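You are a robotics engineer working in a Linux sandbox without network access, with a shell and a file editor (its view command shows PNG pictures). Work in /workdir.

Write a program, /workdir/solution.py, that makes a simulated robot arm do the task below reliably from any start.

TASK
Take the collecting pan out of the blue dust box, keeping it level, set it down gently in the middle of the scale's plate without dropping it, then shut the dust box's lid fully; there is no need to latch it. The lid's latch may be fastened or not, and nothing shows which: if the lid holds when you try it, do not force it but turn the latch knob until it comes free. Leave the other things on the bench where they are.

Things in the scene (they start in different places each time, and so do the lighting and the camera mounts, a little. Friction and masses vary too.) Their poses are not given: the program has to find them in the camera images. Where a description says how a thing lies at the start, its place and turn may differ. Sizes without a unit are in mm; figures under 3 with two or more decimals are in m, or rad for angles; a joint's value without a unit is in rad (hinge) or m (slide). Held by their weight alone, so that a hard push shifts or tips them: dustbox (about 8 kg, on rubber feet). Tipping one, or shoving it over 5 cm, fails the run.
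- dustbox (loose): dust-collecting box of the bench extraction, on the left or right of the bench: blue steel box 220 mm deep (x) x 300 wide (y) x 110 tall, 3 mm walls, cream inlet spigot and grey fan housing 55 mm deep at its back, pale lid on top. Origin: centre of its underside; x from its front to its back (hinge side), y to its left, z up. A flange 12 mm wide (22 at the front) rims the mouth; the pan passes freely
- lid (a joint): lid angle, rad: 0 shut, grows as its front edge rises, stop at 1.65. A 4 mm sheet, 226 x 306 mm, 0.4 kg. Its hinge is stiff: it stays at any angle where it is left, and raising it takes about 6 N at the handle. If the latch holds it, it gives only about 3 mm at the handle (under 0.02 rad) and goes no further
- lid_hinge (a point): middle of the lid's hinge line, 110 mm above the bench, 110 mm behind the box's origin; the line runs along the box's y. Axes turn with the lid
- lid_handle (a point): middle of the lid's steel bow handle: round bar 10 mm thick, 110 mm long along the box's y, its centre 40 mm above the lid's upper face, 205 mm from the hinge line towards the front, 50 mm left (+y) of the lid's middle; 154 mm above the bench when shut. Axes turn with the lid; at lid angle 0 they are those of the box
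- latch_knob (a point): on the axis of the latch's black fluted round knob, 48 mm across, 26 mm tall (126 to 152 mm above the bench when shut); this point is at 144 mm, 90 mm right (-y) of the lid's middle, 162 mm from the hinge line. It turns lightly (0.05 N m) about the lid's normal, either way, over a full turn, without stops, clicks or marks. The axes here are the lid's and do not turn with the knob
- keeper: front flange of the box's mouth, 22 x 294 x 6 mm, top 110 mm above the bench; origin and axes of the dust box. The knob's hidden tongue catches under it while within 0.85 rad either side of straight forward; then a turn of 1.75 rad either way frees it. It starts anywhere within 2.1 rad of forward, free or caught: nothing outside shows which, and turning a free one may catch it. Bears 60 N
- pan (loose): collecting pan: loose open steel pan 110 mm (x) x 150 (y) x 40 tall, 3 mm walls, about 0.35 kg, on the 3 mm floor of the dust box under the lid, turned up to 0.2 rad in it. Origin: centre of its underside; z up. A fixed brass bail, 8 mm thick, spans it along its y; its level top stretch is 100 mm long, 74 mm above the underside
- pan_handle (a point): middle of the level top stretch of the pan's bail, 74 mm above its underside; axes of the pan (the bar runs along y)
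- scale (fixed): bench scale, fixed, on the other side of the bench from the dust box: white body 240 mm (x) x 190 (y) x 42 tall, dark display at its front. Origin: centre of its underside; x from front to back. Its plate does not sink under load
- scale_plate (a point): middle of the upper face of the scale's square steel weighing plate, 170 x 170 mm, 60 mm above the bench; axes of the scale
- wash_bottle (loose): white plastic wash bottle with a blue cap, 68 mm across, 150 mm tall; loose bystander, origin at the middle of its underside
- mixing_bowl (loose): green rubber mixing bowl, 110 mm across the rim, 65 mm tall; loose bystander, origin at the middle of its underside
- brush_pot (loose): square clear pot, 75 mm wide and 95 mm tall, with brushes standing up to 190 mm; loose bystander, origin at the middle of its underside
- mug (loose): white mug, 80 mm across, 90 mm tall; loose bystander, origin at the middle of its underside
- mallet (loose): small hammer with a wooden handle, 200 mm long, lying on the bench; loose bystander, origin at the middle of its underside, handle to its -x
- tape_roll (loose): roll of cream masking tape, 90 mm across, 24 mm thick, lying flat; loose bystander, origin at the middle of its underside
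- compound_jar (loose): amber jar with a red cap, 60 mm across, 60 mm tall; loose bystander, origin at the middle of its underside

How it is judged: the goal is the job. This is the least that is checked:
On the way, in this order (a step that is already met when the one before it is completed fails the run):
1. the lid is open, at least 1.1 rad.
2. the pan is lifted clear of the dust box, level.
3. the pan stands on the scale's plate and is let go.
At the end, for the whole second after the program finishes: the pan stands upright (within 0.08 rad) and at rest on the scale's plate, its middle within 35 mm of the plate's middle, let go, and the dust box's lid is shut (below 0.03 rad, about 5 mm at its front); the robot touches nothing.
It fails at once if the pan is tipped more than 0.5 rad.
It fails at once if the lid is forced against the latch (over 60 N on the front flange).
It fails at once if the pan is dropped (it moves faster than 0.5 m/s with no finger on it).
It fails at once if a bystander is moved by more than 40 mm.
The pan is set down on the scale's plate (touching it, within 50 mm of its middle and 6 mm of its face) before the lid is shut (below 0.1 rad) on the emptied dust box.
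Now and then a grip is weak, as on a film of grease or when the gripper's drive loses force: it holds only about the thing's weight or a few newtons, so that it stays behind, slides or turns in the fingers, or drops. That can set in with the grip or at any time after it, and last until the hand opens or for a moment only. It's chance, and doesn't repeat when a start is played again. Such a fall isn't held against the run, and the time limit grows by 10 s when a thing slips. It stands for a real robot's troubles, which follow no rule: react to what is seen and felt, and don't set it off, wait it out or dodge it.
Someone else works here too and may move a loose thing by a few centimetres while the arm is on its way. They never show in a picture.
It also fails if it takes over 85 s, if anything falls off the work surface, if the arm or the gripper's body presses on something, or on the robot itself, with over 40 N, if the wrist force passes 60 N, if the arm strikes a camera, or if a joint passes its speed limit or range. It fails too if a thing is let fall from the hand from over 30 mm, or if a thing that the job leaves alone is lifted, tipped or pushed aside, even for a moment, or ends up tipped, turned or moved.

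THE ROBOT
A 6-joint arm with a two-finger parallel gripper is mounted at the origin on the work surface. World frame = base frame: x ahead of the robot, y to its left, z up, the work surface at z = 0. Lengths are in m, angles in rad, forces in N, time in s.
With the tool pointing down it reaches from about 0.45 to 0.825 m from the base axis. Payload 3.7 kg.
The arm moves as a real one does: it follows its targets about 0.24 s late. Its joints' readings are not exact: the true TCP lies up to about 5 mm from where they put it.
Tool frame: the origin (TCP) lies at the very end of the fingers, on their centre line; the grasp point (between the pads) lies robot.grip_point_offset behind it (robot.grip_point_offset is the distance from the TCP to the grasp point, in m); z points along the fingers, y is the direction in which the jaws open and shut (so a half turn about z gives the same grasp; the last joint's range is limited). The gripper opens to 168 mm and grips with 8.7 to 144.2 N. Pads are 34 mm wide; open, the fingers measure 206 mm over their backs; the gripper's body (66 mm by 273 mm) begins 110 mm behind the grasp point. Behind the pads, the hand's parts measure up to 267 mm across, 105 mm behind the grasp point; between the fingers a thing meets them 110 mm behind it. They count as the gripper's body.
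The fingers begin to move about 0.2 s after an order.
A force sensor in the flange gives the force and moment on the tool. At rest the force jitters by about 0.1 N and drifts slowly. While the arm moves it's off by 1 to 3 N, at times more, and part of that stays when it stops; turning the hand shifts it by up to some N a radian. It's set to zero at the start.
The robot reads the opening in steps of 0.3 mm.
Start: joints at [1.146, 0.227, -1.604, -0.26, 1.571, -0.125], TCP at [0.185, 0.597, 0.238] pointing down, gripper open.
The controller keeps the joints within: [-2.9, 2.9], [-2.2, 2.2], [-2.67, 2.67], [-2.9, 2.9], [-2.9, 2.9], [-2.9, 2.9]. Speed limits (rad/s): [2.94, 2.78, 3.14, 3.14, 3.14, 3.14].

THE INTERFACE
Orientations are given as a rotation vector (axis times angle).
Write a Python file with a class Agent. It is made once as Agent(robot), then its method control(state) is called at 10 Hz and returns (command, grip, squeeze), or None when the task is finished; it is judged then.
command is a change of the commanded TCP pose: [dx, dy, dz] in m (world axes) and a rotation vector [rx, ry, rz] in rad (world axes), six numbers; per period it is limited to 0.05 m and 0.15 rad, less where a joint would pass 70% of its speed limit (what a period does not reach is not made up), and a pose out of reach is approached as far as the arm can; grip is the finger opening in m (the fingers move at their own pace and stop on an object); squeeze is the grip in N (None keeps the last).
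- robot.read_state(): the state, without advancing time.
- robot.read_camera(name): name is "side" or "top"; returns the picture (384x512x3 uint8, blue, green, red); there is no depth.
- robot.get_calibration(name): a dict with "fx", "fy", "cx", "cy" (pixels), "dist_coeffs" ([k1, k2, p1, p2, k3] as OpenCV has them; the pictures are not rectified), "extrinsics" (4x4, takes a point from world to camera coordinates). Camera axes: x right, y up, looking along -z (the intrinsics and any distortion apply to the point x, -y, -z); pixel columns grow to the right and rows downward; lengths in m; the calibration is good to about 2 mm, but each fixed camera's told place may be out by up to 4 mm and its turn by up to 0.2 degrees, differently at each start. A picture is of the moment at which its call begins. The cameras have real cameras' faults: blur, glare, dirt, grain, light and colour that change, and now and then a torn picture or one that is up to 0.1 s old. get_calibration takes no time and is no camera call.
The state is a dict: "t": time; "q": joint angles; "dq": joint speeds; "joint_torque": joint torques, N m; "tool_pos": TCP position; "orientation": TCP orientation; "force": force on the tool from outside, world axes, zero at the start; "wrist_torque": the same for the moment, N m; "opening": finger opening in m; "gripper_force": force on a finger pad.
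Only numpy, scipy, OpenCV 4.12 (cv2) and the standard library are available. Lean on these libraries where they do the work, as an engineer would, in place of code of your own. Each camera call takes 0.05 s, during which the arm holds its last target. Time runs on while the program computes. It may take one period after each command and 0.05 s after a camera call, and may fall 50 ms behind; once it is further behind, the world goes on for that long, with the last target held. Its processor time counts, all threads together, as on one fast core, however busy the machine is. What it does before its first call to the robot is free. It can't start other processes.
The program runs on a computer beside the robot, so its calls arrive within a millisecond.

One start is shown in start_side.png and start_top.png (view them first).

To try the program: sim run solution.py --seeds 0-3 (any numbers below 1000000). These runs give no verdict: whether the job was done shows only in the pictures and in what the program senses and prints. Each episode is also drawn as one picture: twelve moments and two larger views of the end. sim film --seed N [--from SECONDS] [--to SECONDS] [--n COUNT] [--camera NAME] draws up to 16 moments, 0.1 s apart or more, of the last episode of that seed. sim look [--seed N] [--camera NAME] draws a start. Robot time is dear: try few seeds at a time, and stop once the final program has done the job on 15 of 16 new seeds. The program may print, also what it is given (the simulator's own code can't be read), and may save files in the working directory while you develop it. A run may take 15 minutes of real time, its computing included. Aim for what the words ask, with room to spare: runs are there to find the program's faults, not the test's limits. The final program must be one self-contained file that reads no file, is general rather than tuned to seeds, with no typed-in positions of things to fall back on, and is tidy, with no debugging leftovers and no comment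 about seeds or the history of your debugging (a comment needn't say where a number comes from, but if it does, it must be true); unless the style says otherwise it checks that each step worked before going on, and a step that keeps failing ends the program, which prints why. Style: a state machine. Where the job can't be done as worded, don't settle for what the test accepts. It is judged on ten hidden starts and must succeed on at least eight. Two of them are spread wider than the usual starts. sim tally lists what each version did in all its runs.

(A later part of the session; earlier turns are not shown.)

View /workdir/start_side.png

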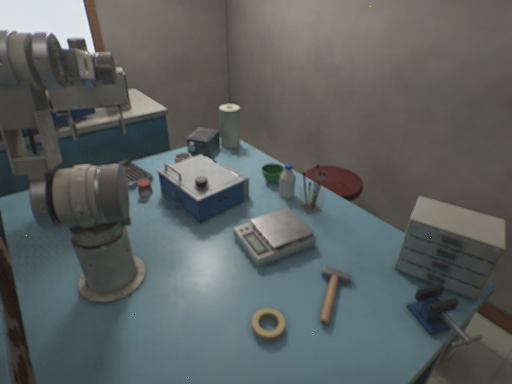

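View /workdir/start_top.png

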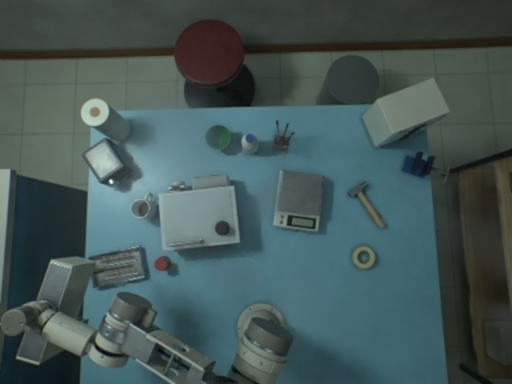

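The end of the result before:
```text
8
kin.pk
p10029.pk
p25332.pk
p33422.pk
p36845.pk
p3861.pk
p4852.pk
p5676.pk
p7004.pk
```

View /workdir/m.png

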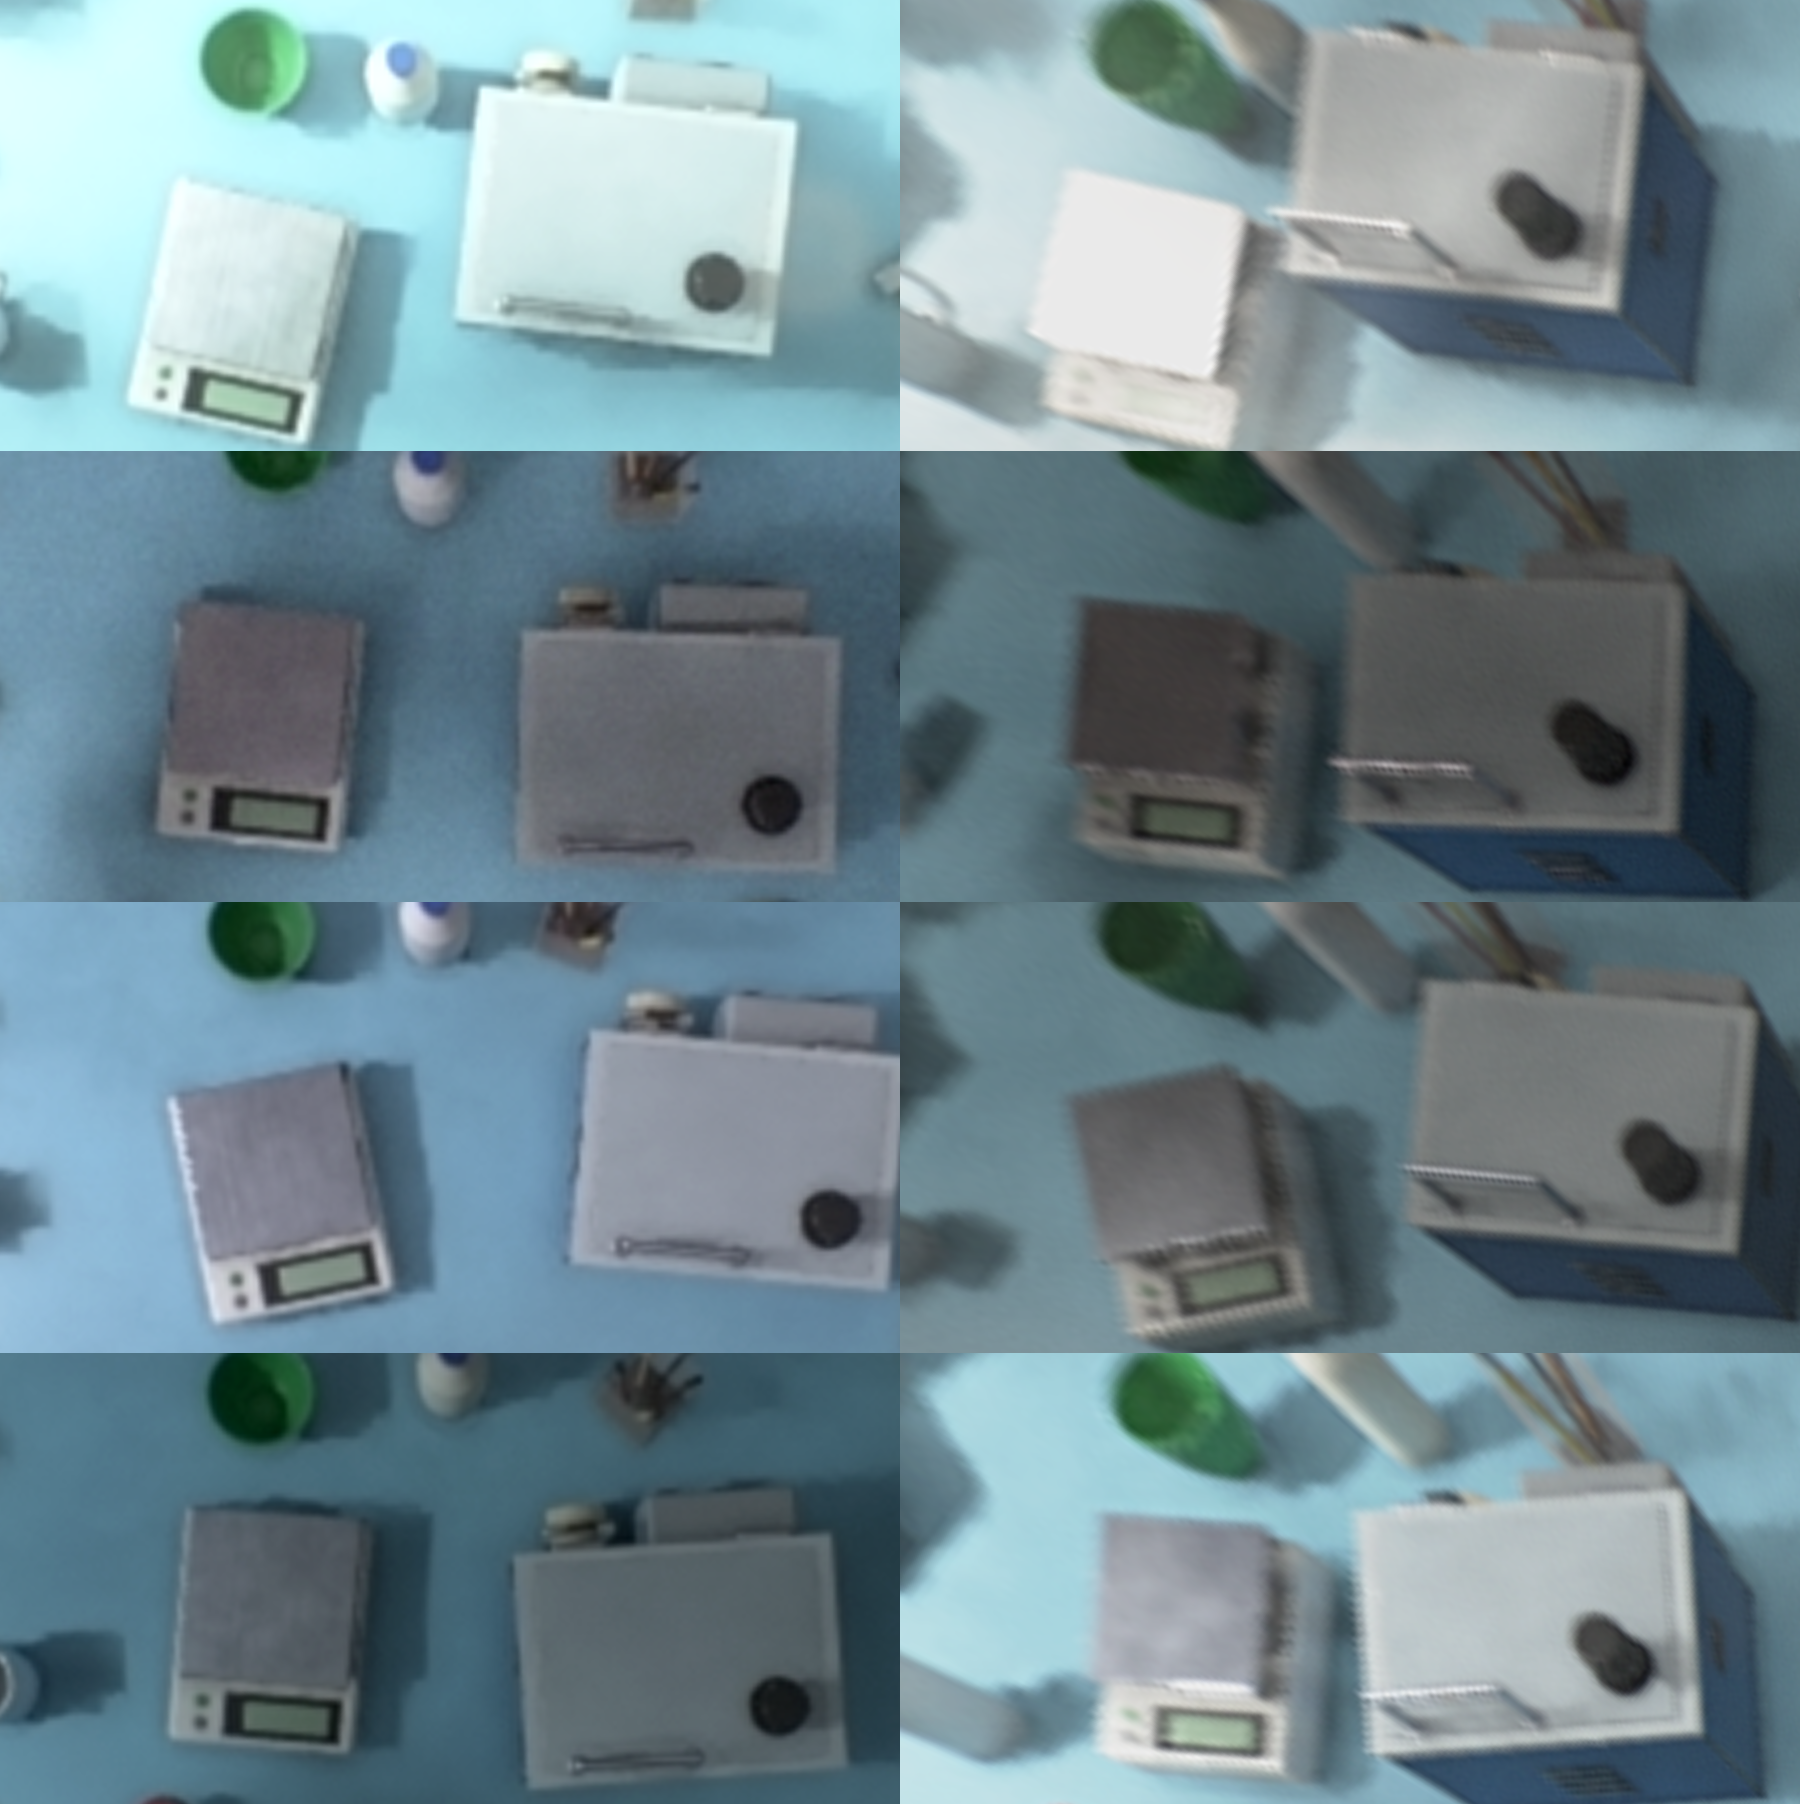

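```bash
cd /workdir; cat > vis.py <<'E'
import cv2
import numpy as np
from scipy.spatial.transform import Rotation

cv2.setNumThreads(1)

# ---------------------------------------------------------------- the things
BOX_HALF = np.array([0.110, 0.150])
BOX_TOP = 0.110
HINGE = np.array([0.110, 0.0, 0.110])          # box frame
LID_LENGTH, LID_HALF_WIDTH = 0.223, 0.153      # from the hinge line; to each side
HANDLE = np.array([-0.205, 0.050, 0.044])      # lid frame (origin on the hinge line)
KNOB = np.array([-0.162, -0.090, 0.034])       # lid frame
HANDLE_WIDTH, KNOB_WIDTH, BAIL_WIDTH = 0.010, 0.048, 0.008
PAN_HALF = np.array([0.055, 0.075])
PAN_TOP, BAIL_HEIGHT = 0.040, 0.074
BOX_FLOOR, PLATE_TOP, PLATE_HALF = 0.003, 0.060, 0.085

X, Y, Z = np.eye(3)


def about(axis, angle):
    return Rotation.from_rotvec(axis * angle)


def to_world(pose, point):
    """A point given in the frame of a thing standing at pose = (x, y, yaw)."""
    return about(Z, pose[2]).apply(point) + [pose[0], pose[1], 0.0]


def to_local(pose, point):
    return about(Z, -pose[2]).apply(point - np.array([pose[0], pose[1], 0.0]))


def on_lid(point, angle):
    """A point of the lid frame in the box frame, with the lid at the given angle."""
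    return HINGE + about(Y, angle).apply(point)


# ---------------------------------------------------------------- edge models
# A model is an array with one row per edge sample: point, tangent, the direction
# in which the picture's value rises, and the channel in which it does so.
BRIGHT, WARM = 0, 1


def edge(a, b, rising, channel, spacing=0.014):
    a, b = np.array(a, float), np.array(b, float)
    count = max(2, round(np.linalg.norm(b - a) / spacing))
    points = a + np.outer((np.arange(count) + 0.5) / count, b - a)
    return np.hstack([points, np.tile([*(b - a), *rising, channel], (count, 1))])


def rectangle(x0, x1, y0, y1, z, channel, inside=1, spacing=0.014):
    """A level rectangle whose inside is higher (+1) or lower (-1) in the channel."""
    return np.vstack([edge((x0, y0, z), (x0, y1, z), inside * X, channel, spacing),
                      edge((x1, y0, z), (x1, y1, z), -inside * X, channel, spacing),
                      edge((x0, y0, z), (x1, y0, z), inside * Y, channel, spacing),
                      edge((x0, y1, z), (x1, y1, z), -inside * Y, channel, spacing)])


def lid_model(eye, angle):
    """The pale sheet and the outline of the black knob, seen from eye (box frame)."""
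    turn = about(Y, angle)
    eye = turn.inv().apply(eye - HINGE)
    rows = [rectangle(-LID_LENGTH, 0.003, -LID_HALF_WIDTH, LID_HALF_WIDTH, 0.002, WARM)]
    if eye[2] > 0.15:
        for a in np.linspace(0, 2 * np.pi, 20, endpoint=False):
            out = np.array([np.cos(a), np.sin(a), 0.0])
            rim = KNOB + out * KNOB_WIDTH / 2
            rim[2] = 0.016 if out @ (eye - rim) > 0 else 0.042
            rows.append([[*rim, *np.cross(Z, out), *out, BRIGHT]])
    model = np.vstack(rows)
    for k in (0, 3, 6):
        model[:, k:k + 3] = turn.apply(model[:, k:k + 3])
    model[:, :3] += HINGE
    return model


def box_model(eye, angle):
    """The lid, and the borders of the blue walls that face the eye."""
    rows = [lid_model(eye, angle)]
    for out, along in ((-X, Y), (Y, X), (-Y, X)):
        middle = out * (np.abs(out[:2]) @ BOX_HALF)
        reach = along * (along[:2] @ BOX_HALF)
        if out @ (eye - middle) > 0.3 * np.linalg.norm(eye - middle):
            rows.append(edge(middle - reach, middle + reach, -Z, WARM))
            rows.append(edge(middle - reach + 0.108 * Z, middle + reach + 0.108 * Z, Z, BRIGHT))
    return np.vstack(rows)


def scale_model(eye):
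    """Plate, body and display; the origin is under the middle of the plate."""
    return np.vstack([
        rectangle(-PLATE_HALF, PLATE_HALF, -PLATE_HALF, PLATE_HALF, PLATE_TOP, WARM)[12:],
        edge((-0.148, -0.09, 0.04), (-0.148, 0.09, 0.04), X, WARM),
        rectangle(-0.138, -0.094, -0.078, 0.038, 0.043, BRIGHT, -1),
        rectangle(-0.131, -0.101, -0.064, 0.020, 0.043, BRIGHT, 1)])


# ---------------------------------------------------------------- vision
class Camera:
    def __init__(self, calibration):
        c = calibration
        self.matrix = np.array([[c["fx"], 0, c["cx"]], [0, c["fy"], c["cy"]], [0, 0, 1]])
        self.distortion = np.asarray(c["dist_coeffs"], float)
        extrinsics = np.asarray(c["extrinsics"])
        self.eye = np.linalg.inv(extrinsics)[:3, 3]
        self.rays = self.matrix @ np.diag([1, -1, -1]) @ extrinsics[:3, :3]

    def project(self, points):
        h = (points - self.eye) @ self.rays.T
        return h[..., :2] / h[..., 2:]


class View:
    """A picture prepared for matching: gradients of log brightness and of red over blue."""
    SOFTNESS = np.float32([0.06, 0.025])

    def __init__(self, camera, frames, hidden=()):
        self.camera = camera
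        picture = np.median(np.float32(frames), axis=0)
        self.picture = picture = cv2.undistort(picture, camera.matrix, camera.distortion)
        self.free = np.ones(picture.shape[:2], np.uint8)
        for solid in hidden:
            cv2.fillConvexPoly(self.free, cv2.convexHull(np.int32(camera.project(solid))), 0)
        log = np.log(picture + 12)
        channels = (log.mean(axis=2), log[..., 2] - log[..., 0])
        self.gradients = {}
        for coarse, blur in ((True, 1.6), (False, 0.7)):
            planes = [cv2.Sobel(cv2.GaussianBlur(c, (0, 0), blur), cv2.CV_32F, dx, 1 - dx)
                      * (self.free / (8 * soft))
                      for c, soft in zip(channels, self.SOFTNESS) for dx in (1, 0)]
            self.gradients[coarse] = cv2.merge([np.float32(p) for p in planes])

    def responses(self, model, places, yaw, coarse=False):
        """How well each edge sample fits (-1..1), for each place (x, y) of the model."""
        camera, turn = self.camera, about(Z, yaw)
        points, tangents, rising = (turn.apply(model[:, k:k + 3]) for k in (0, 3, 6))
        places = np.c_[places, np.zeros(len(places))]
        middle = points + places.mean(axis=0)
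        pixel = camera.project(middle)
        along = camera.project(middle + 0.01 * tangents) - pixel
        normal = along[:, ::-1] * [1, -1] / np.linalg.norm(along, axis=1, keepdims=True)
        normal *= np.sign(np.sum(normal * (camera.project(middle + 0.001 * rising) - pixel), 1))[:, None]
        weights = np.float32(np.c_[normal * (model[:, 9:] == BRIGHT), normal * (model[:, 9:] == WARM)])
        a, b = np.float32(places @ camera.rays.T), np.float32((points - camera.eye) @ camera.rays.T)
        u, v, w = (a[:, k, None] + b[:, k] for k in range(3))
        samples = cv2.remap(self.gradients[coarse], u / w, v / w, cv2.INTER_LINEAR)
        slope = np.einsum("mnk,nk->mn", samples, weights)
        return slope / (1 + np.abs(slope))

    def sees(self, model, pose):
        u, v = np.int32(self.camera.project(to_world(pose, model[:, :3]))).T
        rows, columns = self.free.shape
        return self.free[np.clip(v, 0, rows - 1), np.clip(u, 0, columns - 1)] > 0


def match(views, make_model, pose):
    """Mean fit of the model's edge samples that the robot does not hide."""
    total, count = 0.0, 0
    for view in views:
        model = make_model(to_local(pose, view.camera.eye))
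        total += view.responses(model, [pose[:2]], pose[2]).sum()
        count += view.sees(model, pose).sum()
    return total / max(count, 30)


def grid_search(views, make_model, centre, span, step, coarse=False):
    """The best pose of a grid of centre +- span (x, y, yaw)."""
    xs, ys, yaws = (c + s * np.arange(-round(r / s), round(r / s) + 1)
                    for c, r, s in zip(centre, span, (step[0], step[0], step[1])))
    places = np.stack(np.meshgrid(xs, ys), axis=-1).reshape(-1, 2)
    models = [make_model(to_local(centre, view.camera.eye)) for view in views]
    scores = np.array([sum(view.responses(model, places, yaw, coarse).sum(axis=1)
                           for view, model in zip(views, models)) for yaw in yaws])
    i, j = np.unravel_index(scores.argmax(), scores.shape)
    return np.array([*places[j], yaws[i]])


def refine(views, make_model, pose):
    pose = grid_search(views, make_model, pose, (0.012, 0.012, 0.08), (0.002, 0.02))
    return grid_search(views, make_model, pose, (0.002, 0.002, 0.02), (0.0005, 0.005))


def locate(views, make_model, centre, span):
    """Pose and fit of a thing that stands within span of centre."""
    pose = grid_search(views, make_model, centre, span, (0.008, 0.07), coarse=True)
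    pose = refine(views, make_model, pose)
    return pose, match(views, make_model, pose)
E
cat > v1.py <<'E'
import pickle,glob,time
from vis import *
np.set_printoptions(precision=4,suppress=True)
def crop(v,mk,pose,z,half=.18,s=.001):
    a=np.arange(half,-half,-s);A,B=np.meshgrid(a,a,indexing='ij')
    uv=v.camera.project(to_world(pose,np.c_[A.ravel(),B.ravel(),0*A.ravel()+z])).reshape(*A.shape,2).astype('f4')
    return cv2.remap(v.picture,uv[...,0],uv[...,1],cv2.INTER_CUBIC)
if __name__=='__main__':
  S=[];B=[]
  for f in sorted(glob.glob('d/p*.pk')):
    cal,im,st=pickle.load(open(f,'rb'))
    t=time.time();V=[View(Camera(cal[n]),im[n]) for n in ('top','side')];t1=time.time()
    bm=lambda e:box_model(e,0)
    b,sb=locate(V[:1],bm,(.6,0,0),(.2,.45,.5));t2=time.time()
    b2=refine(V[1:],bm,b)
    s,ss=locate(V[:1],scale_model,(.6,0,0),(.2,.45,.6));s2=refine(V[1:],scale_model,s)
    print(b,round(sb,2),b2-b,round(match(V[1:],bm,b2),2),'|',s,round(ss,2),s2-s,round(match(V[1:],scale_model,s2),2),round(t1-t,2),round(t2-t1,2))
    S.append([crop(V[0],0,s,.043),crop(V[1],0,s2,.043),crop(V[0],0,s,.06),crop(V[1],0,s2,.06)]);B.append([crop(V[0],0,b,.112),crop(V[1],0,b2,.112),crop(V[0],0,b,.154),crop(V[1],0,b2,.154)])
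  def g(i):
    i=cv2.resize(i,None,fx=1.25,fy=1.25).copy()
    for k in range(-150,151,50):
        for l in range(-150,151,50): cv2.circle(i,(int((180+k)*1.25),int((180+l)*1.25)),1,(0,0,255),-1)
    return i
  cv2.imwrite('m.png',np.vstack([np.hstack([g(i) for i in np.mean(A,0)]) for A in (S,B)])*1.3)
E
OMP_NUM_THREADS=1 python3 v1.py
```

View /workdir/m.png

```text
[ 0.572 -0.169 -0.115] 0.62 [0.009 0.001 0.   ] 0.6 | [ 0.5175  0.206  -0.21  ] 0.65 [ 0.014  0.012 -0.01 ] 0.19 0.33 0.62
[ 0.4985 -0.218  -0.03  ] 0.63 [ 0.002   0.0005 -0.01  ] 0.64 | [ 0.555   0.1875 -0.12  ] 0.72 [0.005  0.0085 0.    ] 0.61 0.21 0.55
[ 0.5385 -0.2775 -0.09  ] 0.66 [-0.001  0.001  0.005] 0.59 | [0.5375 0.1785 0.215 ] 0.68 [ 0.0005  0.0085 -0.005 ] 0.51 0.32 0.54
[ 0.49 -0.22  0.07] 0.68 [-0.002  -0.0075 -0.005 ] 0.67 | [ 0.553   0.1825 -0.07  ] 0.71 [-0.003 -0.006 -0.005] 0.51 0.19 0.43
[ 0.5315 -0.1125 -0.105 ] 0.67 [ 0.002  -0.0035  0.005 ] 0.61 | [ 0.539  0.179 -0.19 ] 0.71 [-0.001   0.0005  0.    ] 0.52 0.21 0.52
[0.545 0.155 0.065] 0.68 [-0.0095  0.004  -0.005 ] 0.59 | [ 0.5545 -0.1855  0.29  ] 0.66 [-0.0065 -0.004  -0.025 ] 0.49 0.2 0.53
[ 0.5725  0.152  -0.055 ] 0.74 [0.0025 0.004  0.    ] 0.61 | [ 0.5485 -0.175  -0.245 ] 0.68 [ 0.0055  0.0095 -0.045 ] 0.2 0.19 0.41
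[ 0.501   0.2945 -0.06  ] 0.67 [ 0.001  0.004 -0.01 ] 0.58 | [ 0.54  -0.163  0.225] 0.7 [ 0.0005  0.     -0.025 ] 0.6 0.25 0.5
[ WARN:0@13.721] global loadsave.cpp:1063 imwrite_ Unsupported depth image for selected encoder is fallbacked to CV_8U.
```

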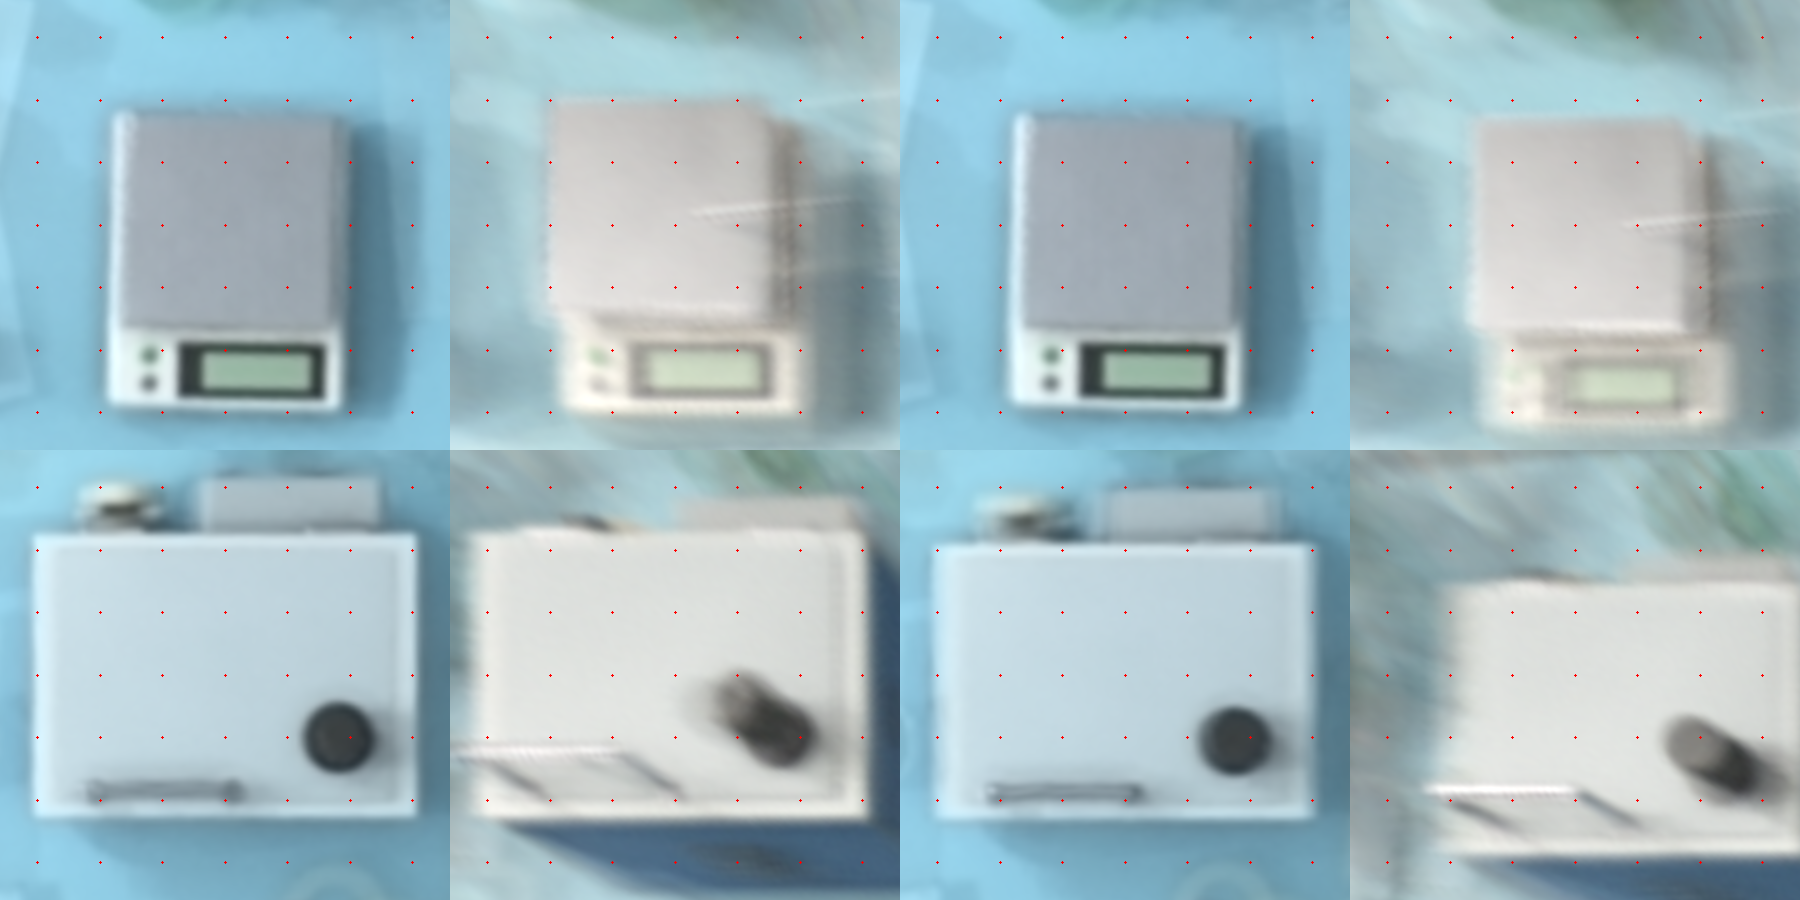

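```bash
cd /workdir; python3 - <<'E'
s=open('vis.py').read()
s=s.replace("rectangle(-0.138, -0.094, -0.078, 0.038, 0.043","rectangle(-0.139, -0.094, -0.081, 0.037, 0.043").replace("-0.131, -0.101, -0.064, 0.020","-0.131, -0.102, -0.068, 0.019")
s=s.replace("""            rim = KNOB + out * KNOB_WIDTH / 2
            rim[2] = 0.016 if out @ (eye - rim) > 0 else 0.042
""","""            skirt, top = KNOB + out * 0.028 - 0.028 * Z, KNOB + out * 0.024 + 0.008 * Z
            rim = top if out @ (eye - top) < -0.11 * eye[2] else skirt
""")
s=s.replace("# ---------------------------------------------------------------- vision","""def pan_model(eye, floor):
    return np.vstack([
        rectangle(-PAN_HALF[0], PAN_HALF[0], -PAN_HALF[1], PAN_HALF[1], floor + PAN_TOP, WARM, 1, 0.01)])


# ---------------------------------------------------------------- vision""")
open('vis.py','w').write(s)
E
cat > mot.py <<'E'


# ---------------------------------------------------------------- the arm
# Link sizes, fitted to the robot's own joint and TCP readings.
SHOULDER_HEIGHT, UPPER_ARM, FOREARM = 0.3096, 0.3346, 0.3257
WRIST_LINK, WRIST_SIDE, TOOL_LENGTH = 0.2302, 0.078, 0.3134
SPAN_RANGE = (0.175, 0.635)      # shoulder to joint 4, clear of the elbow's limits
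POINTING_DOWN = Rotation.from_matrix([[0, 1, 0], [1, 0, 0], [0, 0, -1]])
PERIOD = 0.1


def hand(yaw, tilt=0.0, lean=0.0):
    """Jaws along the direction yaw. Tilt swings the wrist backwards along that
    direction, lean swings it sideways (to the right) about the jaws' axis."""
    return about(Z, yaw) * about(Y, -tilt) * about(X, lean) * POINTING_DOWN


def arm_span(position, orientation):
    """Distance from the shoulder to joint 4 with the TCP at this pose."""
    axis = orientation.apply(Z)
    wrist = position - TOOL_LENGTH * axis
    heading = np.arctan2(wrist[1], wrist[0]) - np.arcsin(WRIST_SIDE / np.hypot(*wrist[:2]))
    wrist, axis = about(Z, -heading).apply([wrist, axis])
    pitch = np.arctan2(axis[0], -axis[2])
    return np.hypot(wrist[0] - WRIST_LINK * np.cos(pitch),
                    wrist[2] - WRIST_LINK * np.sin(pitch) - SHOULDER_HEIGHT)


def robot_solids(state):
    """Corner points of boxes that enclose the fingers, the hand and the arm's links."""
    q = state["q"]
    corners = np.array([[i, j, k] for i in (-1, 1) for j in (-1, 1) for k in (-1, 1)])
    tool, tcp = Rotation.from_rotvec(state["orientation"]), state["tool_pos"]
    parts = [((0, 0, -0.06), (0.022, state["opening"] / 2 + 0.026, 0.064)),
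             ((0, 0, -0.18), (0.039, 0.142, 0.068)),
             ((0, 0, -0.31), (0.045, 0.045, 0.075))]
    solids = [tcp + tool.apply(corners * half + middle) for middle, half in parts]
    joint, pitch = SHOULDER_HEIGHT * Z, 0.0
    for turn, length, side, half in ((q[1], UPPER_ARM, 0.1, (0.08, 0.13)),
                                     (-q[2], FOREARM, 0.0, (0.065, 0.08)),
                                     (q[3], WRIST_LINK, WRIST_SIDE, (0.045, 0.045))):
        pitch += turn
        link = about(Y, pitch)
        block = corners * [*half, length / 2 + half[0]] + [0, side, length / 2]
        solids.append(about(Z, q[0]).apply(joint + link.apply(block)))
        joint = joint + link.apply(length * Z)
    return solids


class Arm:
    """Motion and gripping skills. Each is a generator that yields one command per period."""

    def __init__(self, state):
        self.state = state
        self.position = np.array(state["tool_pos"])
        self.orientation = Rotation.from_rotvec(state["orientation"])
        self.grip, self.squeeze = state["opening"], 15.0
        self.force_zero = np.zeros(3)

    @property
    def force(self):
        return self.state["force"] - self.force_zero

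    def zero_force(self):
        self.force_zero = np.array(self.state["force"])

    def holds(self, width):
        return abs(self.state["opening"] - width) < max(0.004, 0.15 * width)

    def step(self, position, orientation=None):
        orientation = self.orientation if orientation is None else orientation
        command = np.r_[position - self.position, (orientation * self.orientation.inv()).as_rotvec()]
        self.position, self.orientation = np.array(position), orientation
        yield command, self.grip, self.squeeze

    def wait(self, seconds):
        for _ in range(round(seconds / PERIOD)):
            yield from self.step(self.position)

    def settle(self, tolerance=0.0015):
        """Wait for the arm to catch up with its target."""
        for _ in range(12):
            turn = Rotation.from_rotvec(self.state["orientation"]) * self.orientation.inv()
            if (np.linalg.norm(self.state["tool_pos"] - self.position) < tolerance
                    and turn.magnitude() < 10 * tolerance):
                return
            yield from self.wait(PERIOD)

    def move(self, position, orientation=None, speed=0.3, turn_speed=1.0, stop=None):
        """Move in a straight line. If stop() becomes true, halt and return False."""
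        start, facing = self.position, self.orientation
        turn = np.zeros(3) if orientation is None else (orientation * facing.inv()).as_rotvec()
        seconds = max(np.linalg.norm(position - start) / speed, np.linalg.norm(turn) / turn_speed)
        for share in ramp(seconds):
            if stop and stop():
                yield from self.halt()
                return False
            yield from self.step(start + share * (position - start),
                                 Rotation.from_rotvec(share * turn) * facing)
        return True

    def halt(self):
        """Take back the part of the motion that the lagging arm has not made yet."""
        back = self.state["tool_pos"] - self.position
        yield from self.step(self.position + back * min(1, 0.03 / (np.linalg.norm(back) + 1e-9)))

    def feel_towards(self, position, speed=0.04, limit=7.0):
        """A slow move that ends early, returning False, if the hand runs into something."""
        self.zero_force()

        def bumped():
            return np.linalg.norm(self.force) > limit

        if not (yield from self.move(position, speed=speed, stop=bumped)):
            return False
        for _ in range(4):
            if bumped():
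                yield from self.halt()
                return False
            yield from self.wait(PERIOD)
        return True

    def give_way(self, *axes):
        """A small shift along the given axes that relieves the force on the hand."""
        shift = np.zeros(3)
        for axis in axes:
            push = self.force @ axis
            shift += axis * np.sign(push) * min(0.0012, 0.00008 * max(0, abs(push) - 2.0))
        return shift

    def open_to(self, width):
        self.grip = width
        for _ in range(16):
            yield from self.wait(PERIOD)
            if abs(self.state["opening"] - width) < 0.002:
                return

    def grasp(self, width, squeeze):
        """Close lightly, let the hand centre itself on the thing, then tighten."""
        self.zero_force()
        self.grip, self.squeeze = 0.0, 14.0
        jaws = self.orientation.apply(Y)
        steady = 0
        for _ in range(25):
            yield from self.step(self.position + self.give_way(jaws))
            steady = steady + 1 if self.holds(width) and abs(self.force @ jaws) < 4.0 else 0
            if steady >= 2 or self.state["opening"] < width / 2:
                break
        self.squeeze = squeeze
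        yield from self.wait(0.3)
        return self.holds(width)


def ramp(seconds):
    """Shares of a move, one per period, with a soft start and a soft end."""
    count = max(1, int(np.ceil(seconds / PERIOD - 1e-6)))
    return np.cumsum(np.convolve(np.ones(count), np.ones(3))) / (3 * count)


# ---------------------------------------------------------------- the job
TRAVEL_HEIGHT = 0.24             # of the TCP, with the lid shut
OVER_OPEN_LID = 0.365
LATCH_FORCE = 14.0               # a free lid rises with about 6 N
BAR_DEPTH = 0.005                # a bar is taken this much deeper than the grasp point
TRIES = 5


class GiveUp(Exception):
    pass


class Agent:
    """State machine. Each state is a generator method that returns the next state."""

    def __init__(self, robot):
        self.robot = robot
        self.cameras = {name: Camera(robot.get_calibration(name)) for name in ("top", "side")}
        self.arm = Arm(robot.read_state())
        self.depth = robot.grip_point_offset + BAR_DEPTH
        self.box = self.scale = self.pan = None     # poses (x, y, yaw) as seen
        self.felt_offset = np.zeros(3)              # from where the box is seen to where it is felt
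        self.lid_angle = 0.0
        self.pan_floor = BOX_FLOOR
        self.pan_delivered = False
        self.machine = self.run()

    def control(self, state):
        self.arm.state = state
        return next(self.machine, None)

    def run(self):
        state, visits = self.survey, {}
        try:
            while state is not None:
                name = state.__name__
                visits[name] = visits.get(name, 0) + 1
                if visits[name] > TRIES + 2:
                    raise GiveUp(f"{name} keeps failing")
                self.say(name)
                state = yield from state()
            self.say("done")
        except GiveUp as reason:
            self.say(f"giving up: {reason}")

    def say(self, text):
        print(f"{self.arm.state['t']:5.1f} s  {text}")

    # ------------------------------------------------------------ looking
    def look(self, frames=1):
        hidden = robot_solids(self.arm.state)
        return [View(camera, [self.robot.read_camera(name) for _ in range(frames)], hidden)
                for name, camera in self.cameras.items()]

    def box_model(self, eye):
        return box_model(eye, self.lid_angle)

    def track_box(self, views):
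        """Follow the box if it has been moved; returns whether it has."""
        pose, fit = locate(views, self.box_model, self.box, (0.064, 0.064, 0.21))
        before = match(views, self.box_model, self.box)
        self.say(f"box {np.round(pose - self.box, 4)} {fit:.2f} {before:.2f}")
        if fit < 0.35 or fit < before + 0.08:
            return False
        self.say(f"the box has moved by {1000 * np.hypot(*(pose - self.box)[:2]):.0f} mm")
        self.box = pose
        return True

    def see_lid_angle(self, views):
        angles = np.arange(0, 1.66, 0.02)
        fits = [match(views, lambda eye: lid_model(eye, a), self.box) for a in angles]
        self.say(f"lid {angles[int(np.argmax(fits))]:.2f} {max(fits):.2f}")
        return angles[int(np.argmax(fits))]

    # ------------------------------------------------------------ geometry
    def at_box(self, point):
        return to_world(self.box, point) + self.felt_offset

    def handle_pose(self, angle):
        """TCP pose for holding the lid's handle; tilted only as far as reach demands."""
        bar = self.at_box(on_lid(HANDLE, angle))
        for tilt in np.arange(0, 0.4, 0.01):
            orientation = hand(self.box[2] + self.flip, 0) if False else hand(self.box[2], tilt)
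            if arm_span(bar + 0.04 * Z, orientation) < SPAN_RANGE[1]:
                break
        return bar + self.depth * orientation.apply(Z), orientation

    def safe_height(self):
        return max(TRAVEL_HEIGHT, BOX_TOP + 0.255 * np.sin(min(self.lid_angle + 0.3, np.pi / 2)))

    def travel(self, position, orientation):
        """Go up to a safe height, across, and down to the given pose."""
        arm, height = self.arm, self.safe_height()
        if arm.position[2] < height - 0.005:
            yield from arm.move(np.r_[arm.position[:2], height], speed=0.2)
        yield from arm.move(np.r_[position[:2], max(height, position[2])], orientation)
        if position[2] < height - 0.005:
            yield from arm.move(position, speed=0.2)
        yield from arm.settle(0.003)

    def withdraw(self, distance=0.045):
        arm = self.arm
        yield from arm.move(arm.position - distance * arm.orientation.apply(Z), speed=0.12)

    # ------------------------------------------------------------ states
    def survey(self):
        top, side = self.look(frames=3)
        middle, span = (0.58, 0.0, 0.0), (0.2, 0.45, 0.56)      # the bench within the arm's reach
        box, box_fit = locate([top], self.box_model, middle, span)
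        scale, scale_fit = locate([top], scale_model, middle, span)
        if min(box_fit, scale_fit) < 0.4:
            yield from self.arm.wait(0.3)
            return self.survey
        # The cameras' told places differ by some mm: shift both so that they agree on the box.
        gap = refine([side], self.box_model, box) - box
        gap[2] = 0.0
        top.camera.eye += 0.35 * gap
        side.camera.eye -= 0.65 * gap
        self.box = refine([top, side], self.box_model, box + 0.35 * gap)
        self.scale = scale + 0.35 * gap
        self.say(f"box at {np.round(self.box, 3)}, scale's plate at {np.round(self.scale, 3)}")
        return self.grip_handle

    def grip_handle(self):
        arm = self.arm
        arm.grip = 0.05 if self.lid_angle < 0.3 else 0.025
        position, orientation = self.handle_pose(self.lid_angle)
        yield from self.travel(position - 0.045 * orientation.apply(Z), orientation)
        if self.track_box(self.look()):
            return self.grip_handle
        if (yield from arm.feel_towards(position, 0.05)) and (yield from arm.grasp(HANDLE_WIDTH, 30.0)):
            self.felt_offset[:2] += (arm.position - position)[:2]
            self.say(f"offset {self.felt_offset}")
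            if self.pan_delivered:
                return self.shut_lid
            return self.try_lid if self.lid_angle < 0.1 else self.open_lid
        self.say("missed the handle")
        return self.check_lid

    def try_lid(self):
        arm = self.arm
        slack = 0.0
        start = arm.position
        while self.lid_angle < 0.06:
            self.lid_angle += 0.005
            yield from arm.step(self.handle_pose(self.lid_angle)[0])
            if arm.force[2] < -LATCH_FORCE:
                self.say("the latch holds the lid")
                yield from arm.step(start)
                self.lid_angle = 0.0
                yield from arm.open_to(0.04)
                yield from self.withdraw()
                return self.turn_knob
        return self.open_lid

    def turn_knob(self):
        arm = self.arm
        arm.grip = KNOB_WIDTH + 0.034
        orientation = hand(self.box[2])
        position = self.at_box(on_lid(KNOB, 0.0)) - self.robot.grip_point_offset * Z
        yield from self.travel(position + 0.04 * Z, orientation)
        if self.track_box(self.look()):
            return self.turn_knob
        gripped = (yield from arm.feel_towards(position, 0.05)) and (yield from arm.grasp(KNOB_WIDTH, 14.0))
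        if gripped:
            for share in ramp(2.2 / 1.2):
                yield from arm.step(arm.position + arm.give_way(X, Y), hand(self.box[2] - 2.2 * share))
            yield from arm.wait(0.3)
        yield from arm.open_to(KNOB_WIDTH + 0.03)
        yield from self.withdraw()
        return self.grip_handle if gripped else self.turn_knob

    def swing_lid(self, goal, speed=0.6):
        """Lead the handle along its arc. Returns False if it is lost or the lid sticks."""
        arm, start = self.arm, self.lid_angle
        drift = np.zeros(3)
        for share in ramp(abs(goal - start) / speed):
            self.lid_angle = start + share * (goal - start)
            position, orientation = self.handle_pose(self.lid_angle)
            outward = self.at_box(on_lid(HANDLE, self.lid_angle)) - self.at_box(HINGE + HANDLE[1] * Y)
            drift += arm.give_way(outward / np.linalg.norm(outward))
            yield from arm.step(position + drift, orientation)
            if not arm.holds(HANDLE_WIDTH) or np.linalg.norm(arm.force) > 30:
                yield from arm.halt()
                return False
        yield from arm.settle()
        return True

    def open_lid(self):
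        yield from self.swing_lid(1.6)
        return self.check_lid

    def shut_lid(self):
        arm = self.arm
        if (yield from self.swing_lid(0.04)):
            yield from arm.move(arm.position - 0.025 * Z, speed=0.012, stop=lambda: arm.force[2] > 12)
        return self.check_lid

    def check_lid(self):
        arm = self.arm
        yield from arm.open_to(0.022)
        yield from self.withdraw()
        yield from self.step_aside()
        views = self.look(frames=3)
        self.lid_angle = self.see_lid_angle(views)
        self.track_box(views)
        if self.pan_delivered:
            return None if self.lid_angle < 0.03 else self.grip_handle
        return self.find_pan if self.lid_angle > 1.4 else self.grip_handle

    def step_aside(self):
        """Park to the left of the box, where the arm hides it from neither camera."""
        heading = np.arctan2(self.box[1], self.box[0]) + 0.55
        yield from self.travel(about(Z, heading).apply([0.55, 0, self.safe_height()]), hand(self.box[2]))

    def find_pan(self):
        self.pan_delivered = True
        return self.grip_handle
        yield
E
cat > wrap.py <<'E'


import pickle, time as _t
_A = Agent
class _Rob:
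    def __init__(s, r, log): s.r=r; s.log=log; s.grip_point_offset=r.grip_point_offset
    def get_calibration(s,n): return s.r.get_calibration(n)
    def read_state(s): return s.r.read_state()
    def read_camera(s,n):
        im=s.r.read_camera(n); s.log['cur'].setdefault(n,[]).append(im); return im
class Agent(_A):
    def __init__(s, robot):
        s.log=dict(steps=[],looks=[],cur={},cal={n:robot.get_calibration(n) for n in ('top','side')},say=[])
        s.fn='d/r%d.pk'%(abs(s.log['cal']['top']['extrinsics'][0,3])*1e6); print(s.fn)
        s.f=open(s.fn,'wb'); pickle.dump(('cal',s.log['cal']),s.f)
        super().__init__(_Rob(robot,s.log))
    def say(s,t):
        s.last=t; pickle.dump(('say',s.arm.state['t'],t),s.f); super().say(t)
    def look(s,*a,**k):
        s.log['cur']={}
        v=super().look(*a,**k)
        pickle.dump(('look',dict(ims=s.log['cur'],state=s.arm.state,box=s.box,lid=s.lid_angle,pan=s.pan,floor=s.pan_floor,scale=s.scale,eyes={n:c.eye.copy() for n,c in s.cameras.items()})),s.f)
        return v
    def control(s,st):
        c=super().control(st)
        pickle.dump(('step',st,s.arm.position.copy(),s.arm.force,s.lid_angle,c),s.f); s.f.flush()
        return c
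E
cat > mk.sh <<'E'
cat vis.py mot.py > solution.py; cat solution.py wrap.py > dev.py
E
cat > tr.py <<'E'
import pickle,sys,numpy as np
def load(f):
    f=open(f,'rb');o=[]
    while True:
        try:o.append(pickle.load(f))
        except Exception:return o
if __name__=='__main__':
  np.set_printoptions(precision=1,suppress=True,floatmode='fixed',sign=' ')
  a,b=float(sys.argv[2]),float(sys.argv[3])
  for r in load(sys.argv[1]):
    if r[0]=='say' and a<=r[1]<=b:print('##',r[2])
    if r[0]=='step' and a<=r[1]['t']<=b:
        s=r[1];print('%.1f'%s['t'],s['tool_pos']*1e3,(r[2]-s['tool_pos'])*1e3,'F',r[3],'o %.1f g %.1f lid %.2f'%(s['opening']*1e3,s['gripper_force'],r[4]))
E
sh mk.sh; sim run dev.py --seeds 4-5
```

```text
seed 4: ran (65.88 s, 1.48 s of it while the program computed)
  peaks (forces smoothed over 0.04 s; joint_speed as a share of its limit): {'wrist_N': 39.78, 'joint_speed': 0.26}
  printed:
    d/r3861.pk
      0.0 s  survey
      0.0 s  box at [ 0.533 -0.113 -0.1  ], scale's plate at [ 0.54   0.179 -0.195]
      0.0 s  grip_handle
      4.2 s  box [ 0.0005  0.0005 -0.005 ] 0.67 0.67
      8.6 s  offset [ 8.3312298e-04 -8.3591121e-05  0.0000000e+00]
      8.6 s  try_lid
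      9.8 s  open_lid
     13.8 s  check_lid
     16.9 s  lid 0.00 0.30
     16.9 s  box [-0.0075  0.003   0.    ] 0.48 0.37
     16.9 s  the box has moved by 8 mm
     16.9 s  grip_handle
     19.2 s  box [-0.0005 -0.001   0.    ] 0.50 0.49
     21.8 s  missed the handle
     21.8 s  check_lid
     24.8 s  lid 0.00 0.39
     24.8 s  box [ 0.0005 -0.0025  0.015 ] 0.47 0.47
     24.8 s  grip_handle
     27.1 s  box [-0.0005 -0.0015  0.    ] 0.50 0.50
     29.6 s  missed the handle
     29.6 s  check_lid
     32.6 s  lid 0.00 0.40
     32.6 s  box [ 0.0005 -0.0015 -0.005 ] 0.48 0.48
     32.6 s  grip_handle
     34.9 s  box [-0.0025 -0.001  -0.015 ] 0.50 0.48
     37.4 s  missed the handle
     37.4 s  check_lid
     40.4 s  lid 0.00 0.38
     40.4 s  box [ 0.    -0.002  0.   ] 0.47 0.47
     40.4 s  grip_handle
     42.8 s  box [-0.0005 -0.001   0.005 ] 0.49 0.49
     45.2 s  missed the handle
     45.2 s  check_lid
     48.2 s  lid 0.00 0.38
     48.2 s  box [ 0.0005 -0.002   0.005 ] 0.47 0.47
     48.2 s  grip_handle
     50.7 s  box [-0.0015 -0.0005 -0.01  ] 0.51 0.50
     53.2 s  missed the handle
     53.2 s  check_lid
     56.2 s  lid 0.00 0.40
     56.2 s  box [ 0.0005 -0.0015  0.    ] 0.48 0.48
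     56.2 s  grip_handle
     58.7 s  box [-0.0005  0.      0.005 ] 0.49 0.49
     61.2 s  missed the handle
     61.2 s  check_lid
     64.2 s  lid 0.00 0.41
     64.2 s  box [ 0.0005 -0.0015  0.    ] 0.49 0.49
     64.2 s  giving up: grip_handle keeps failing
seed 5: ran (63.83 s, 1.13 s of it while the program computed)
  peaks (forces smoothed over 0.04 s; joint_speed as a share of its limit): {'wrist_N': 39.33, 'joint_speed': 0.33}
  printed:
    d/r5676.pk
      0.0 s  survey
      0.0 s  box at [ 0.573  0.154 -0.055], scale's plate at [ 0.549 -0.174 -0.26 ]
      0.0 s  grip_handle
      3.4 s  box [ 0.     -0.0025 -0.005 ] 0.65 0.65
      7.8 s  offset [ 8.50580572e-04 -4.68291604e-05  0.00000000e+00]
      7.8 s  try_lid
      9.1 s  open_lid
     13.1 s  check_lid
     16.4 s  lid 0.00 0.38
     16.4 s  box [-0.002  -0.0025  0.005 ] 0.49 0.48
     16.4 s  grip_handle
     18.8 s  box [-0.002  -0.0035  0.    ] 0.48 0.46
     21.3 s  missed the handle
     21.3 s  check_lid
     24.2 s  lid 0.00 0.38
     24.2 s  box [-0.002  -0.0025  0.005 ] 0.49 0.48
     24.2 s  grip_handle
     26.4 s  box [-0.0015 -0.003   0.    ] 0.48 0.47
     28.9 s  missed the handle
     28.9 s  check_lid
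     31.8 s  lid 0.00 0.38
     31.8 s  box [-0.002  -0.0025  0.005 ] 0.49 0.48
     31.8 s  grip_handle
     34.0 s  box [-0.002 -0.004  0.005] 0.48 0.47
     36.5 s  missed the handle
     36.5 s  check_lid
     39.4 s  lid 0.00 0.38
     39.4 s  box [-0.002  -0.0025  0.    ] 0.49 0.48
     39.4 s  grip_handle
     41.6 s  box [-0.0015 -0.0045  0.    ] 0.48 0.46
     44.1 s  missed the handle
     44.1 s  check_lid
     47.0 s  lid 0.00 0.38
     47.0 s  box [-0.0015 -0.0025  0.01  ] 0.49 0.48
     47.0 s  grip_handle
     49.2 s  box [-0.0015 -0.0045  0.01  ] 0.48 0.46
     51.7 s  missed the handle
     51.7 s  check_lid
     54.6 s  lid 0.00 0.38
     54.6 s  box [-0.0015 -0.003   0.01  ] 0.49 0.48
     54.6 s  grip_handle
     56.7 s  box [-0.002 -0.004  0.   ] 0.47 0.46
     59.2 s  missed the handle
     59.2 s  check_lid
     62.1 s  lid 0.00 0.38
     62.1 s  box [-0.002  -0.0025  0.005 ] 0.49 0.48
     62.1 s  giving up: grip_handle keeps failing
seed 4 drawn, picture: /workdir/pics/film_13_4.png
seed 5 drawn, picture: /workdir/pics/film_13_5.png
2 run
```

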